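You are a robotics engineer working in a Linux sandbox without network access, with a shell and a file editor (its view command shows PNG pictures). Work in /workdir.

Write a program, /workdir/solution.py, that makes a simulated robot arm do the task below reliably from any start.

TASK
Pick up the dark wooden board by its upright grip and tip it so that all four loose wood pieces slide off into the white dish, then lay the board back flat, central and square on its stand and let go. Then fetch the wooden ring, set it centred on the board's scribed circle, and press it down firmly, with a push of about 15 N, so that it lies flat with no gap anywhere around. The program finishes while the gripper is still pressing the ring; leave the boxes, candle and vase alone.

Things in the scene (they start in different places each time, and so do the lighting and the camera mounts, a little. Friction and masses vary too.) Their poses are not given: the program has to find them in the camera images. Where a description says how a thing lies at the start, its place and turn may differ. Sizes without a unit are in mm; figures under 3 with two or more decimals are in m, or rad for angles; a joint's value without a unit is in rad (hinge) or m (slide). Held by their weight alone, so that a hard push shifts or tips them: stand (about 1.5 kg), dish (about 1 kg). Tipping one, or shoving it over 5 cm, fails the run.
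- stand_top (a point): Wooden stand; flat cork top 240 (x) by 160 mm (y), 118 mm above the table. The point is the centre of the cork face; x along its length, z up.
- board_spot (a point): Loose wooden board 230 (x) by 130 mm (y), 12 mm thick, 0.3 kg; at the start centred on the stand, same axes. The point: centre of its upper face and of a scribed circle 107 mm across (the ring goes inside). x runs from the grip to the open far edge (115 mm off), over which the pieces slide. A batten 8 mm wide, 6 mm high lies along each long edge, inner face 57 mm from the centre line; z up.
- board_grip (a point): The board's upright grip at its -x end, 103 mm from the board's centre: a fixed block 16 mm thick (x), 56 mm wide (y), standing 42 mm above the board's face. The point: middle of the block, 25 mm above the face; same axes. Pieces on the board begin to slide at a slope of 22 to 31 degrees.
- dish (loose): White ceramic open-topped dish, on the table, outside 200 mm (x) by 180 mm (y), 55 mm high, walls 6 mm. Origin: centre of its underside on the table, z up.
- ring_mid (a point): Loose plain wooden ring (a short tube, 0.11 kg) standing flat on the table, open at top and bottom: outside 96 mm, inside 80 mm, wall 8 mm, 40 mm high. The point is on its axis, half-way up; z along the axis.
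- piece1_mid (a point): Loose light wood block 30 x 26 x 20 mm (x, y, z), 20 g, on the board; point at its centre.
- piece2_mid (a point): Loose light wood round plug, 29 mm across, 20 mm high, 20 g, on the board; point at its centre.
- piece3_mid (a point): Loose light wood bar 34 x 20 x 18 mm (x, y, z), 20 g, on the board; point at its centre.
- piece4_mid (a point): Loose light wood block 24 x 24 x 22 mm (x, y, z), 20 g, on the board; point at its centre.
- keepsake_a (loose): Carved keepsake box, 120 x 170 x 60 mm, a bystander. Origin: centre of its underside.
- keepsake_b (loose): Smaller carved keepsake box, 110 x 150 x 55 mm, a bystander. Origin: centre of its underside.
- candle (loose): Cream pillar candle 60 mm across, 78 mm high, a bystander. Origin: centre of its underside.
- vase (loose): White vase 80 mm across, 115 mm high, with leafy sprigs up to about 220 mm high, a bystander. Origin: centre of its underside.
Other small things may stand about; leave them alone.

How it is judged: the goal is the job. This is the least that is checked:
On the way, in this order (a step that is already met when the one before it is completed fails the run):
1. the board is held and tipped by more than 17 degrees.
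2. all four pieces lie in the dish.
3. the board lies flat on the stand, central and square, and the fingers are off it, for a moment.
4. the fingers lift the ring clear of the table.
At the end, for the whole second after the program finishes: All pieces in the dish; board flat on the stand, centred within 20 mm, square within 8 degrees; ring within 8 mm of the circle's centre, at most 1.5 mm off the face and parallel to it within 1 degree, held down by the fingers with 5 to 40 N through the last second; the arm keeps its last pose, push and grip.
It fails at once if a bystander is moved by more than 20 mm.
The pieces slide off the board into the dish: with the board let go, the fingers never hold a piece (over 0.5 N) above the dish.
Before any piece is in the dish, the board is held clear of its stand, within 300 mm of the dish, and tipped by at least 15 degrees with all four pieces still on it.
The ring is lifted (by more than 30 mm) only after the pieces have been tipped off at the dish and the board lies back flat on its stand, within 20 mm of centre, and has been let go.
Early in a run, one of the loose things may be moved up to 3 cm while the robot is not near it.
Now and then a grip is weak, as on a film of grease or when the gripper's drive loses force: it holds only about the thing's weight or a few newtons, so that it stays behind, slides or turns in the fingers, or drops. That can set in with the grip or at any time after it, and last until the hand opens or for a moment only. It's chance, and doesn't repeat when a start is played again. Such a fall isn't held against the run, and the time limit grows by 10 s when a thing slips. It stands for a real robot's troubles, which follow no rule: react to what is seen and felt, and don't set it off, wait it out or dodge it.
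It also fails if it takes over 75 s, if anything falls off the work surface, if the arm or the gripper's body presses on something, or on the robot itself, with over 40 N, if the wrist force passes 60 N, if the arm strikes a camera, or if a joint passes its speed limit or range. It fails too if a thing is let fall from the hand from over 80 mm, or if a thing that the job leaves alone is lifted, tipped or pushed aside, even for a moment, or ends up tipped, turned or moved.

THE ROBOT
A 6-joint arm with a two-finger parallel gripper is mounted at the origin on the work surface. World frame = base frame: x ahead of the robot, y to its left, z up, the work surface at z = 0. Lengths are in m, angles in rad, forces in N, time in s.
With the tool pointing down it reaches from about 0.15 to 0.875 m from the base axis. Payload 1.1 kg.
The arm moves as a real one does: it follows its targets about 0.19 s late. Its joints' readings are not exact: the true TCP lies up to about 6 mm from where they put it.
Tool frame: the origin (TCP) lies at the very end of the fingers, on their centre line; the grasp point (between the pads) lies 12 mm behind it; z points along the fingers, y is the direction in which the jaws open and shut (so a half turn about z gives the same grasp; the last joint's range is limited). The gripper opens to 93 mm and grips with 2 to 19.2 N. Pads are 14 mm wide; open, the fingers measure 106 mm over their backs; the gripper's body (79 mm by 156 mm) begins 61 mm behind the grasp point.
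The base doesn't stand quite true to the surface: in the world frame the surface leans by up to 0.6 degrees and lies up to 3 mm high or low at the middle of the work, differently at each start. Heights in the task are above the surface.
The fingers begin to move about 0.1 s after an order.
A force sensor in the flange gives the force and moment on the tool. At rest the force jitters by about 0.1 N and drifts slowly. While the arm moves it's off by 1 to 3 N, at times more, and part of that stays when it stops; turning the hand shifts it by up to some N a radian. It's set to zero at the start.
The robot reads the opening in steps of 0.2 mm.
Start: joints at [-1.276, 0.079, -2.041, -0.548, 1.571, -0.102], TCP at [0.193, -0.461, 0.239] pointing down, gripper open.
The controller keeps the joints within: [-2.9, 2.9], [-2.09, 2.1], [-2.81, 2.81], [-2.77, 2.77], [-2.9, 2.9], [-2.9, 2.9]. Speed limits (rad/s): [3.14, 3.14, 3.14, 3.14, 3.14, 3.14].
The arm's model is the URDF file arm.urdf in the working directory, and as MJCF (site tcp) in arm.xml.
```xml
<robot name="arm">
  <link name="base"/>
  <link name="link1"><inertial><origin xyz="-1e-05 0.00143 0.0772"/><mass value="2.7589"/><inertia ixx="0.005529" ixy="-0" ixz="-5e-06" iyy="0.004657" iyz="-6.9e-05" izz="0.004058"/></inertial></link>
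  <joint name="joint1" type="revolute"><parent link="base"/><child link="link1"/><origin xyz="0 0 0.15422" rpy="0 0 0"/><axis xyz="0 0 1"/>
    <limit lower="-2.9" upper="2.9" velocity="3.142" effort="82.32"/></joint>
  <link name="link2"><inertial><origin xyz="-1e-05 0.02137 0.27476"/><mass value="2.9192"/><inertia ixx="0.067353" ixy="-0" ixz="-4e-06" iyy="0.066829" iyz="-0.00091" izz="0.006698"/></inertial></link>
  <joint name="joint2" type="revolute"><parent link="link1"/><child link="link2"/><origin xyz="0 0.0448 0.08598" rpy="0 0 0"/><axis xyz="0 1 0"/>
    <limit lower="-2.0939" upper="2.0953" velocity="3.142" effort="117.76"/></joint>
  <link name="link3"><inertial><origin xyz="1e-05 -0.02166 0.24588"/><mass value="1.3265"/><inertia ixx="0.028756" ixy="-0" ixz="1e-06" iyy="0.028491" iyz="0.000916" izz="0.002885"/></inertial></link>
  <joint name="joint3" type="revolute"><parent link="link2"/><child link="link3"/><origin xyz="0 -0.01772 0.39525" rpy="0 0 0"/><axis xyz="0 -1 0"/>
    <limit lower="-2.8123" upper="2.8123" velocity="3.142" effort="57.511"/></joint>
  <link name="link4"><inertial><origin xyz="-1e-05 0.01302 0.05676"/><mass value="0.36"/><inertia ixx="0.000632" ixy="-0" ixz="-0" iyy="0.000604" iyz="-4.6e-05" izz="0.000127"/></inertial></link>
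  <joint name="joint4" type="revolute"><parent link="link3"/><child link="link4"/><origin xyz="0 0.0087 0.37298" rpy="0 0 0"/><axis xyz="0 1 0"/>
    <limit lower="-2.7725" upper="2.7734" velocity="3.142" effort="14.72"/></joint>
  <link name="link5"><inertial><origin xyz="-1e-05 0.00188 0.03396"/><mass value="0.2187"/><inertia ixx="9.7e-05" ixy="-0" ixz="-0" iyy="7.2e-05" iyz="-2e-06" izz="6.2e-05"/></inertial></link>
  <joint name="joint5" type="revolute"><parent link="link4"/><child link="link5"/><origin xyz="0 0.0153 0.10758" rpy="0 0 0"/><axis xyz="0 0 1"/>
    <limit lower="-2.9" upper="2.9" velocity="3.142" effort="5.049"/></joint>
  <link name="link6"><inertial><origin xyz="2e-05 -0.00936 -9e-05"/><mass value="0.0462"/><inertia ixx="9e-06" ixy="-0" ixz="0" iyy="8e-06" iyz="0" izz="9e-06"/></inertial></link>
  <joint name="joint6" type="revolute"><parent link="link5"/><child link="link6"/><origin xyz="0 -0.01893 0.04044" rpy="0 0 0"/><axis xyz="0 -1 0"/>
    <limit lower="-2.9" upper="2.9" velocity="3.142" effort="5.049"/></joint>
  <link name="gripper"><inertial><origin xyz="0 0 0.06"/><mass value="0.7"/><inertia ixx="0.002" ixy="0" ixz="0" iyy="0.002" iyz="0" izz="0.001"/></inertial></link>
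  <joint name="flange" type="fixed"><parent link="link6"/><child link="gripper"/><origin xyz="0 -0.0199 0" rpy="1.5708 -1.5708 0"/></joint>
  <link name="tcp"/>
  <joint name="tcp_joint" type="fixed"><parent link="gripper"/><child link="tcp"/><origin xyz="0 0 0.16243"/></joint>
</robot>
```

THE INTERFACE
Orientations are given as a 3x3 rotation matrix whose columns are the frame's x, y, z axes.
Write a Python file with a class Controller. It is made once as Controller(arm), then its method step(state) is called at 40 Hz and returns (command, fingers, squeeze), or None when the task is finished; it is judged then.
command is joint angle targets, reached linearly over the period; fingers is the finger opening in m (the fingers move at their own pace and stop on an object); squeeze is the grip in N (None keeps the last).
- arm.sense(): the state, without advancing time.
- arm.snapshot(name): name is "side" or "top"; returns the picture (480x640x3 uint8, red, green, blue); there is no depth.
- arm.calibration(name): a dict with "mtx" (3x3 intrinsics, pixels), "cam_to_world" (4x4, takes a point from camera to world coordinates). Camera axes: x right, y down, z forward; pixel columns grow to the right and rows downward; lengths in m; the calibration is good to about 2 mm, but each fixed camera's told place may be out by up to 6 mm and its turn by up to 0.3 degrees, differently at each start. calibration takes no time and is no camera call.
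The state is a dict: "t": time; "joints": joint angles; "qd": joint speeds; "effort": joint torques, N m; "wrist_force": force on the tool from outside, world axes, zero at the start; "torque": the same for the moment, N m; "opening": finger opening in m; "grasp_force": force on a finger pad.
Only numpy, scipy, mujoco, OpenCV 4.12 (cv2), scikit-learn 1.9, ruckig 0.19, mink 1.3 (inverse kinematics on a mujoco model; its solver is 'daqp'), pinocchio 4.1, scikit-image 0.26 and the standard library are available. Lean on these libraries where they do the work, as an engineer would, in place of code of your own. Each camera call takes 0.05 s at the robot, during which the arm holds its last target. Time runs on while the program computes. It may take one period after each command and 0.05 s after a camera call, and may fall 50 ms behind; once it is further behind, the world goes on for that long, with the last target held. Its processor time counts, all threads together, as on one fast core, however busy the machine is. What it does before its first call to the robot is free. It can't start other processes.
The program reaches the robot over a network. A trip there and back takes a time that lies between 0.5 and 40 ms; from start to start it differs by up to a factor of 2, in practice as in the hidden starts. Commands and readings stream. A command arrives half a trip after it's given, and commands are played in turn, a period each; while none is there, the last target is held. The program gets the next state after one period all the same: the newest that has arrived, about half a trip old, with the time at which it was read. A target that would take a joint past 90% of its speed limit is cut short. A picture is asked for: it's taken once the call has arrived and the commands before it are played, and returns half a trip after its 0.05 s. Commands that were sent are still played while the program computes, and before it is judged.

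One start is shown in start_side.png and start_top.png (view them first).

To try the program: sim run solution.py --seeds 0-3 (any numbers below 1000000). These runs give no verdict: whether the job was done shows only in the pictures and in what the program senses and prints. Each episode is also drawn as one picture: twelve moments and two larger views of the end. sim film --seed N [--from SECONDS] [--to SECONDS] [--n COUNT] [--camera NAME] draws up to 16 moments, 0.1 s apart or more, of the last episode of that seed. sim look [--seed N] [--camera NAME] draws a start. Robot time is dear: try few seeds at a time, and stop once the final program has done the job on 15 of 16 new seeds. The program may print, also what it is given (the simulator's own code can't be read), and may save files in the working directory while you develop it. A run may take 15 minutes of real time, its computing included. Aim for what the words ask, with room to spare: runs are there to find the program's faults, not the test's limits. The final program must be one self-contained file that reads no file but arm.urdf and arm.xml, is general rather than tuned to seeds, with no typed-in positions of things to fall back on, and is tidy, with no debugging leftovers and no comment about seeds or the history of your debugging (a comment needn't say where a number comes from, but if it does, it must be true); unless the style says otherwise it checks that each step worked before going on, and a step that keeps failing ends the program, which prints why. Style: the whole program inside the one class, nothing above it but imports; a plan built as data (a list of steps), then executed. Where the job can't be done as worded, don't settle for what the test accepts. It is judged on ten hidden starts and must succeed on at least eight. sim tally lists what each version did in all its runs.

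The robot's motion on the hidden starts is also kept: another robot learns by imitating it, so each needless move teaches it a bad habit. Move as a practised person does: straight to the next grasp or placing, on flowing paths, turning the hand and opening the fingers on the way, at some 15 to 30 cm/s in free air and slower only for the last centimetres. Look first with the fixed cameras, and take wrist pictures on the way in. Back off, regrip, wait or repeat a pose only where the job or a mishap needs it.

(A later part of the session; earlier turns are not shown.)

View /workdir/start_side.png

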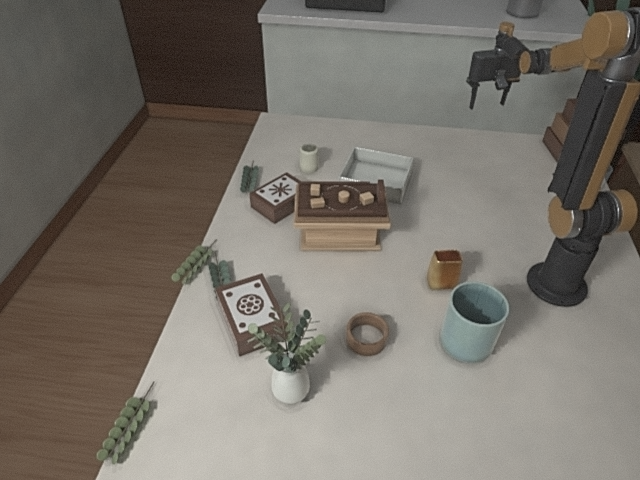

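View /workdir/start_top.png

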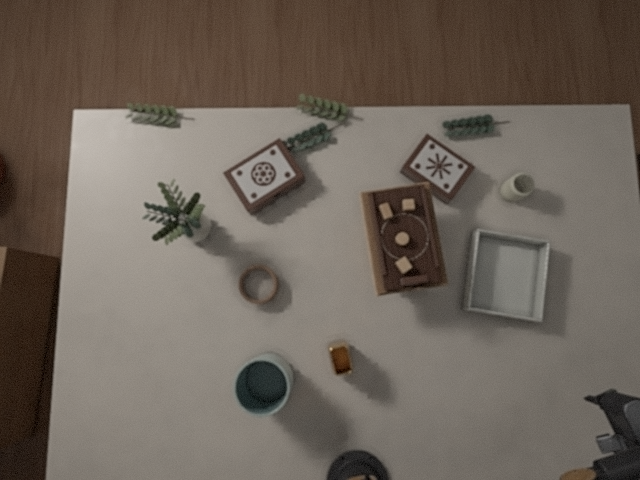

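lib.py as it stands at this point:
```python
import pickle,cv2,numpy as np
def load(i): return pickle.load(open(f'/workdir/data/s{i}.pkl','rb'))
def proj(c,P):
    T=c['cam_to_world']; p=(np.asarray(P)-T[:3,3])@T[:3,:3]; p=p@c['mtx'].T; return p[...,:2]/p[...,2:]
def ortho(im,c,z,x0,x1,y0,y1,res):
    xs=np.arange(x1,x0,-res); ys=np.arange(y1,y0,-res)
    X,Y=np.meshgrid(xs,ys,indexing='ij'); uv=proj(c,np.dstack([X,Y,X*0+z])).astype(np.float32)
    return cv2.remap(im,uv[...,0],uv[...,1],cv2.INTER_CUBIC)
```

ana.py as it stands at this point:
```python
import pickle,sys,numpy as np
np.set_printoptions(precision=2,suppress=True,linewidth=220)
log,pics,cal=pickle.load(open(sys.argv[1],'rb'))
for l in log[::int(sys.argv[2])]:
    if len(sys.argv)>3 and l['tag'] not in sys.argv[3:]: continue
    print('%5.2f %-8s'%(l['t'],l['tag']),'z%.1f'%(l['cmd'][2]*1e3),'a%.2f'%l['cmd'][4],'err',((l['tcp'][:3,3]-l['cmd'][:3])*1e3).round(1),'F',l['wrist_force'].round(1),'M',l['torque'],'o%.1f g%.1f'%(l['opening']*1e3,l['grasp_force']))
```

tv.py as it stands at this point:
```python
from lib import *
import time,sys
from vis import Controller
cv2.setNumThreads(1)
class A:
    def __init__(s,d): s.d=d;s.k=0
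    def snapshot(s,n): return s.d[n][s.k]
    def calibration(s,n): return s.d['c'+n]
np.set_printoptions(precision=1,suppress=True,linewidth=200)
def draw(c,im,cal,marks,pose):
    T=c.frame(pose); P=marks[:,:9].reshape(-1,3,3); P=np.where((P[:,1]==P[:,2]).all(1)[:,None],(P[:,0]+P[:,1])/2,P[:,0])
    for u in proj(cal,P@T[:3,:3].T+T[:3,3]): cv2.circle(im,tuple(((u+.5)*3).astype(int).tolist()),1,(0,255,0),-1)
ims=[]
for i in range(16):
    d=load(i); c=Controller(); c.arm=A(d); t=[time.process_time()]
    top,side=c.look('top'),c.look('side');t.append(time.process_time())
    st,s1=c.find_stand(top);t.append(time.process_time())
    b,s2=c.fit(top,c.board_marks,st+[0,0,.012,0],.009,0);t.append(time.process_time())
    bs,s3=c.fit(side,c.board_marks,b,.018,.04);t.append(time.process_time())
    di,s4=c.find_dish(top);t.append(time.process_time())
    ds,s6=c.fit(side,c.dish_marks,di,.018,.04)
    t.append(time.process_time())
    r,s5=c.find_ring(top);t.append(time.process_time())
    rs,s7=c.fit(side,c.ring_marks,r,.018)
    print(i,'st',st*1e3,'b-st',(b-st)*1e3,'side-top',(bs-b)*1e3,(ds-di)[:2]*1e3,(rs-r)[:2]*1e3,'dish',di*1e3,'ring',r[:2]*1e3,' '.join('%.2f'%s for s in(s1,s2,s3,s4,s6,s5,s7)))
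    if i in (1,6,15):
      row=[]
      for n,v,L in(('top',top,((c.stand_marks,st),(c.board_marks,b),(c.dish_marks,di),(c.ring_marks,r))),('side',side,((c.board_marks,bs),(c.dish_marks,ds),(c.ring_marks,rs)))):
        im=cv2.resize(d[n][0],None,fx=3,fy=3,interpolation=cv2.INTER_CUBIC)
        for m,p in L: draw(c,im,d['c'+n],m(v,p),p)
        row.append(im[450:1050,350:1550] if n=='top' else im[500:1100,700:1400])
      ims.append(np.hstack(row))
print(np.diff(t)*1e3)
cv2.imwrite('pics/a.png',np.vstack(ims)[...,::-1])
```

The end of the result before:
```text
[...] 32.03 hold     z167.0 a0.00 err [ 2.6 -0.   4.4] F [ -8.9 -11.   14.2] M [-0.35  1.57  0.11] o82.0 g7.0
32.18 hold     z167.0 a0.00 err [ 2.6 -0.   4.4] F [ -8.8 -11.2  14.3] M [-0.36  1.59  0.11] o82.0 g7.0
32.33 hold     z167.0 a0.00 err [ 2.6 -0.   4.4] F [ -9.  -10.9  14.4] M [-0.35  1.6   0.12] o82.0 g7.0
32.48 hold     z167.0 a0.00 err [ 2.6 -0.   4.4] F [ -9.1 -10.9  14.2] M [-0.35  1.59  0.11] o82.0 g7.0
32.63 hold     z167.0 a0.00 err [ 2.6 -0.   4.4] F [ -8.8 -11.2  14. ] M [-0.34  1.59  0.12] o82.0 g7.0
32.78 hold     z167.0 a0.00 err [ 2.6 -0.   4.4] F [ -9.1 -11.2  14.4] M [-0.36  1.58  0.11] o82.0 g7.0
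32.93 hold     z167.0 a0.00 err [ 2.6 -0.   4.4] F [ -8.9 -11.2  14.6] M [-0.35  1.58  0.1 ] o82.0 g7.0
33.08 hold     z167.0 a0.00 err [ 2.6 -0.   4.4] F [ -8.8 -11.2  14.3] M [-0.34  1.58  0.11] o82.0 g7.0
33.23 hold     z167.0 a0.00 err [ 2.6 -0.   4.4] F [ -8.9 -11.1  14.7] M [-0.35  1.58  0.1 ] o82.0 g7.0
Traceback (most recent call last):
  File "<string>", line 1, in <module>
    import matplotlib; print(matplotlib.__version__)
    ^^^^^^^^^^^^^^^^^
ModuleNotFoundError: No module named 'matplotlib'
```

```bash
cd /workdir; cat > pv.py <<'E'
from lib import *
import sys
rows=[]
for f in sys.argv[2:]:
  log,pics,cal=pickle.load(open(f,'rb'))
  for n in ('top','side'):
    r=[]
    for k in sys.argv[1].split(','):
        im,p,t=pics[k]; u,v=proj(cal[n],[p[0]+.07,p[1],p[2]-.03]).astype(int)
        c=cv2.resize(cv2.getRectSubPix(im[n],(160,140),(float(u),float(v))),None,fx=2.4,fy=2.4,interpolation=cv2.INTER_CUBIC)
        c=(255*(c/255)**.75).astype(np.uint8); cv2.putText(c,k,(5,15),0,.5,(255,255,0)); r.append(c)
    rows.append(np.hstack(r))
cv2.imwrite('pics/a.png',np.vstack(rows)[...,::-1])
E
python pv.py gripped,lifted,tipped,laid,pinched log/e_*; cp pics/a.png pics/b.png;  python pv.py atring,hover,touch,free,end log/e_*; python ana.py log/e_4008141.pkl 8 close lift lay open pinch set press hold
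```

View /workdir/pics/b.png

View /workdir/pics/a.png

```text
 4.23 close    z142.0 a0.00 err [ 0.  -0.   0.4] F [-4.3  6.8 -0. ] M [0.05 0.03 0.08] o21.0 g0.0
 4.43 close    z142.0 a0.00 err [0.2 0.  0.3] F [-5.7  7.4  2.6] M [0.02 0.47 0.11] o16.0 g19.2
 4.63 lift     z142.0 a0.00 err [0.2 0.  0.3] F [-5.6  7.7  2.5] M [0.02 0.46 0.11] o16.0 g19.2
 4.99 lift     z153.5 a0.00 err [  0.2   0.  -11.2] F [-7.2  7.3  5. ] M [0.04 0.67 0.12] o16.0 g19.2
 5.19 lift     z177.5 a0.00 err [ -3.1   0.  -28.9] F [-4.5  6.9 -4.4] M [-0.07  0.54  0.07] o16.0 g19.5
 5.39 lift     z200.3 a0.00 err [ -2.4   0.  -29.3] F [-4.7  6.9 -4.8] M [-0.04  0.42  0.07] o16.0 g19.4
 5.59 lift     z205.0 a0.00 err [ -1.9  -0.  -11.9] F [-4.6  7.6 -4. ] M [-0.03  0.41  0.09] o16.0 g19.3
 5.79 lift     z205.0 a0.00 err [-1.  -0.1 -2.6] F [-4.4  6.7 -4.1] M [-0.04  0.41  0.08] o16.0 g19.4
 5.99 lift     z205.0 a0.00 err [-0.5 -0.  -1.1] F [-5.5  7.  -4.2] M [-0.05  0.43  0.08] o16.0 g19.4
13.28 lay      z158.8 a0.00 err [ 0.1 -0.1  1.5] F [-4.1  7.2 -2.9] M [-0.01  0.34  0.08] o16.0 g19.3
13.48 lay      z155.8 a0.00 err [ 0.1 -0.   3.2] F [-4.2  6.9 -2.7] M [0.01 0.34 0.07] o16.0 g19.3
13.68 lay      z152.8 a0.00 err [-0.  -0.   3.3] F [-3.9  7.1 -3.3] M [-0.01  0.33  0.08] o16.0 g19.3
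13.88 lay      z149.8 a0.00 err [ 0.  -0.   3.4] F [-4.1  7.1 -3.5] M [-0.01  0.34  0.07] o16.0 g19.3
14.08 lay      z146.8 a0.00 err [0.  0.  3.4] F [-4.2  7.4 -2.8] M [-0.02  0.35  0.08] o16.0 g19.3
14.28 lay      z143.8 a0.00 err [ 0.  -0.   3.4] F [-4.6  7.4 -2.8] M [-0.    0.32  0.08] o16.0 g19.3
14.48 lay      z140.8 a0.00 err [ 0.  -0.   3.4] F [-5.1  7.4 -3.5] M [-0.02  0.31  0.07] o16.0 g19.2
14.68 lay      z142.5 a0.00 err [ 1.2 -0.  -0. ] F [-7.3  7.5  5.4] M [-0.05  0.73  0.09] o16.0 g19.2
14.88 lay      z142.5 a0.00 err [ 2.  -0.1 -0. ] F [-2.   7.1  3.1] M [-0.11 -0.13  0.1 ] o16.0 g19.2
15.08 open     z142.5 a0.00 err [ 0.8  0.  -0. ] F [-2.6  6.6  2. ] M [-0.07 -0.15  0.08] o16.0 g19.2
15.28 open     z142.5 a0.00 err [-0.2  0.1 -0.5] F [-4.6  6.9 -0.6] M [0.05 0.03 0.07] o28.0 g0.0
19.20 pinch    z18.0 a0.00 err [0.3 0.2 0.9] F [-3.3  6.9  0.5] M [0.06 0.01 0.07] o43.9 g0.0
19.40 pinch    z18.0 a0.00 err [ 0.3 -0.   0.4] F [-2.9  5.4  1. ] M [-0.17  0.07  0.01] o8.7 g17.7
19.60 pinch    z18.0 a0.00 err [0.  0.3 0.3] F [-3.1  6.9  0.7] M [0.06 0.05 0.07] o7.6 g20.6
23.12 set      z172.2 a0.00 err [0.1 0.  1.1] F [-3.   7.8 -0.2] M [0.07 0.06 0.1 ] o7.6 g20.6
23.32 set      z169.2 a0.00 err [0.1 0.  3.2] F [-3.3  7.5 -0.4] M [0.06 0.07 0.08] o7.6 g20.6
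23.52 set      z166.2 a0.00 err [-0.  -0.   3.3] F [-2.8  7.6 -0.7] M [0.06 0.07 0.09] o7.6 g20.6
23.72 set      z163.2 a0.00 err [-0.  -0.   3.4] F [-3.3  7.3 -0.8] M [0.06 0.07 0.08] o7.6 g20.6
23.92 set      z160.2 a0.00 err [0.  0.  3.4] F [-3.3  7.1 -0.9] M [0.06 0.07 0.07] o7.6 g20.6
24.12 set      z157.2 a0.00 err [0.  0.  3.4] F [-3.1  7.3 -1.1] M [0.04 0.06 0.09] o7.6 g20.6
24.32 set      z154.2 a0.00 err [ 0.  -0.   3.4] F [-3.5  7.  -0.7] M [0.06 0.05 0.1 ] o7.6 g20.6
24.52 set      z151.2 a0.00 err [ 0.  -0.   3.4] F [-3.   8.  -1.2] M [0.06 0.05 0.09] o7.6 g20.6
24.72 set      z148.2 a0.00 err [0.  0.  3.4] F [-3.3  8.2 -0.5] M [0.07 0.07 0.09] o7.6 g20.6
24.92 set      z149.3 a0.00 err [ 0.4  0.  -0.3] F [-4.4  7.8  3.8] M [0.06 0.31 0.09] o7.6 g20.6
25.12 set      z149.3 a0.00 err [ 0.9  0.  -0.3] F [-3.7  7.3  6.1] M [0.03 0.17 0.08] o7.6 g20.6
27.23 press    z185.9 a0.00 err [-0.1  0.   0.3] F [-3.1  7.  -0.3] M [0.05 0.02 0.08] o82.0 g0.0
27.43 press    z183.5 a0.00 err [-0.1  0.   2.3] F [-3.6  7.4 -0.4] M [0.06 0.03 0.11] o82.0 g0.0
27.63 press    z181.1 a0.00 err [0.7 0.  3.4] F [-3.4  7.5 -0. ] M [0.06 0.01 0.09] o82.0 g0.0
27.83 press    z178.7 a0.00 err [0.3 0.  3. ] F [-3.   7.7  0.3] M [0.06 0.01 0.09] o82.0 g0.0
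28.03 press    z176.3 a0.00 err [0.1 0.  2.8] F [-2.8  7.6  0.4] M [0.06 0.02 0.09] o82.0 g0.0
28.23 press    z173.9 a0.00 err [0.  0.  2.7] F [-2.6  7.4 -0.3] M [0.05 0.03 0.08] o82.0 g0.0
28.43 press    z171.5 a0.00 err [0.  0.  2.7] F [-3.4  6.8 -0.2] M [0.07 0.02 0.08] o82.0 g0.0
28.63 press    z169.1 a0.00 err [0.  0.  2.7] F [-3.3  7.3 -0.1] M [0.06 0.02 0.1 ] o82.0 g0.0
28.83 press    z166.7 a0.00 err [0.  0.  2.7] F [-3.1  7.6 -0.2] M [0.05 0.02 0.09] o82.0 g0.0
29.03 press    z169.1 a0.00 err [0.9 0.  0. ] F [-5.2  7.7  7.1] M [0.04 0.73 0.09] o82.0 g3.4
29.23 press    z169.1 a0.00 err [0.8 0.  0. ] F [-3.2  7.4  6.7] M [0.05 0.41 0.09] o82.0 g3.5
29.43 press    z168.5 a0.00 err [0.8 0.  0.6] F [-3.   8.   6.1] M [0.06 0.34 0.09] o82.0 g3.2
29.63 press    z167.8 a0.00 err [0.8 0.  1.3] F [-2.9  7.6  6.2] M [0.05 0.34 0.09] o82.0 g3.2
29.83 press    z167.1 a0.00 err [0.9 0.  2.1] F [-5.5  7.8  5.8] M [0.04 0.7  0.09] o82.0 g3.1
30.03 press    z166.4 a0.00 err [1.3 0.  2.8] F [-5.8  7.7  7.5] M [0.05 0.83 0.08] o82.0 g3.9
30.23 press    z165.9 a0.00 err [1.7 0.1 3.3] F [-6.5  7.9  9.6] M [0.03 1.02 0.09] o82.0 g4.9
30.43 press    z165.6 a0.00 err [2.  0.1 3.7] F [-6.5  7.6 11.2] M [0.05 1.16 0.1 ] o82.0 g5.7
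30.63 press    z165.3 a0.00 err [2.3 0.1 4. ] F [-6.6  7.7 12.3] M [0.04 1.26 0.09] o82.0 g6.2
30.83 press    z165.1 a0.00 err [2.4 0.1 4.2] F [-7.   7.9 13.2] M [0.04 1.33 0.08] o82.0 g6.6
31.03 press    z165.0 a0.00 err [2.5 0.1 4.3] F [-7.3  7.8 13.6] M [0.04 1.38 0.1 ] o82.0 g6.9
31.23 press    z164.9 a0.00 err [2.6 0.1 4.4] F [-7.7  7.8 13.9] M [0.04 1.42 0.11] o82.0 g7.1
31.43 hold     z164.9 a0.00 err [2.7 0.1 4.4] F [-7.5  7.6 14.3] M [0.04 1.45 0.09] o82.0 g7.2
31.63 hold     z164.9 a0.00 err [2.7 0.1 4.4] F [-7.7  7.9 14.7] M [0.03 1.47 0.11] o82.0 g7.2
31.83 hold     z164.9 a0.00 err [2.7 0.1 4.4] F [-7.8  8.  14.6] M [0.02 1.46 0.11] o82.0 g7.2
32.03 hold     z164.9 a0.00 err [2.7 0.1 4.4] F [-7.9  7.7 14.3] M [0.02 1.46 0.1 ] o82.0 g7.2
32.23 hold     z164.9 a0.00 err [2.7 0.1 4.4] F [-7.7  7.6 14.7] M [0.04 1.46 0.1 ] o82.0 g7.2
32.43 hold     z164.9 a0.00 err [2.7 0.1 4.4] F [-7.9  7.8 14.3] M [0.04 1.46 0.11] o82.0 g7.2
32.63 hold     z164.9 a0.00 err [2.7 0.1 4.4] F [-7.8  7.5 14.4] M [0.04 1.46 0.11] o82.0 g7.2
```

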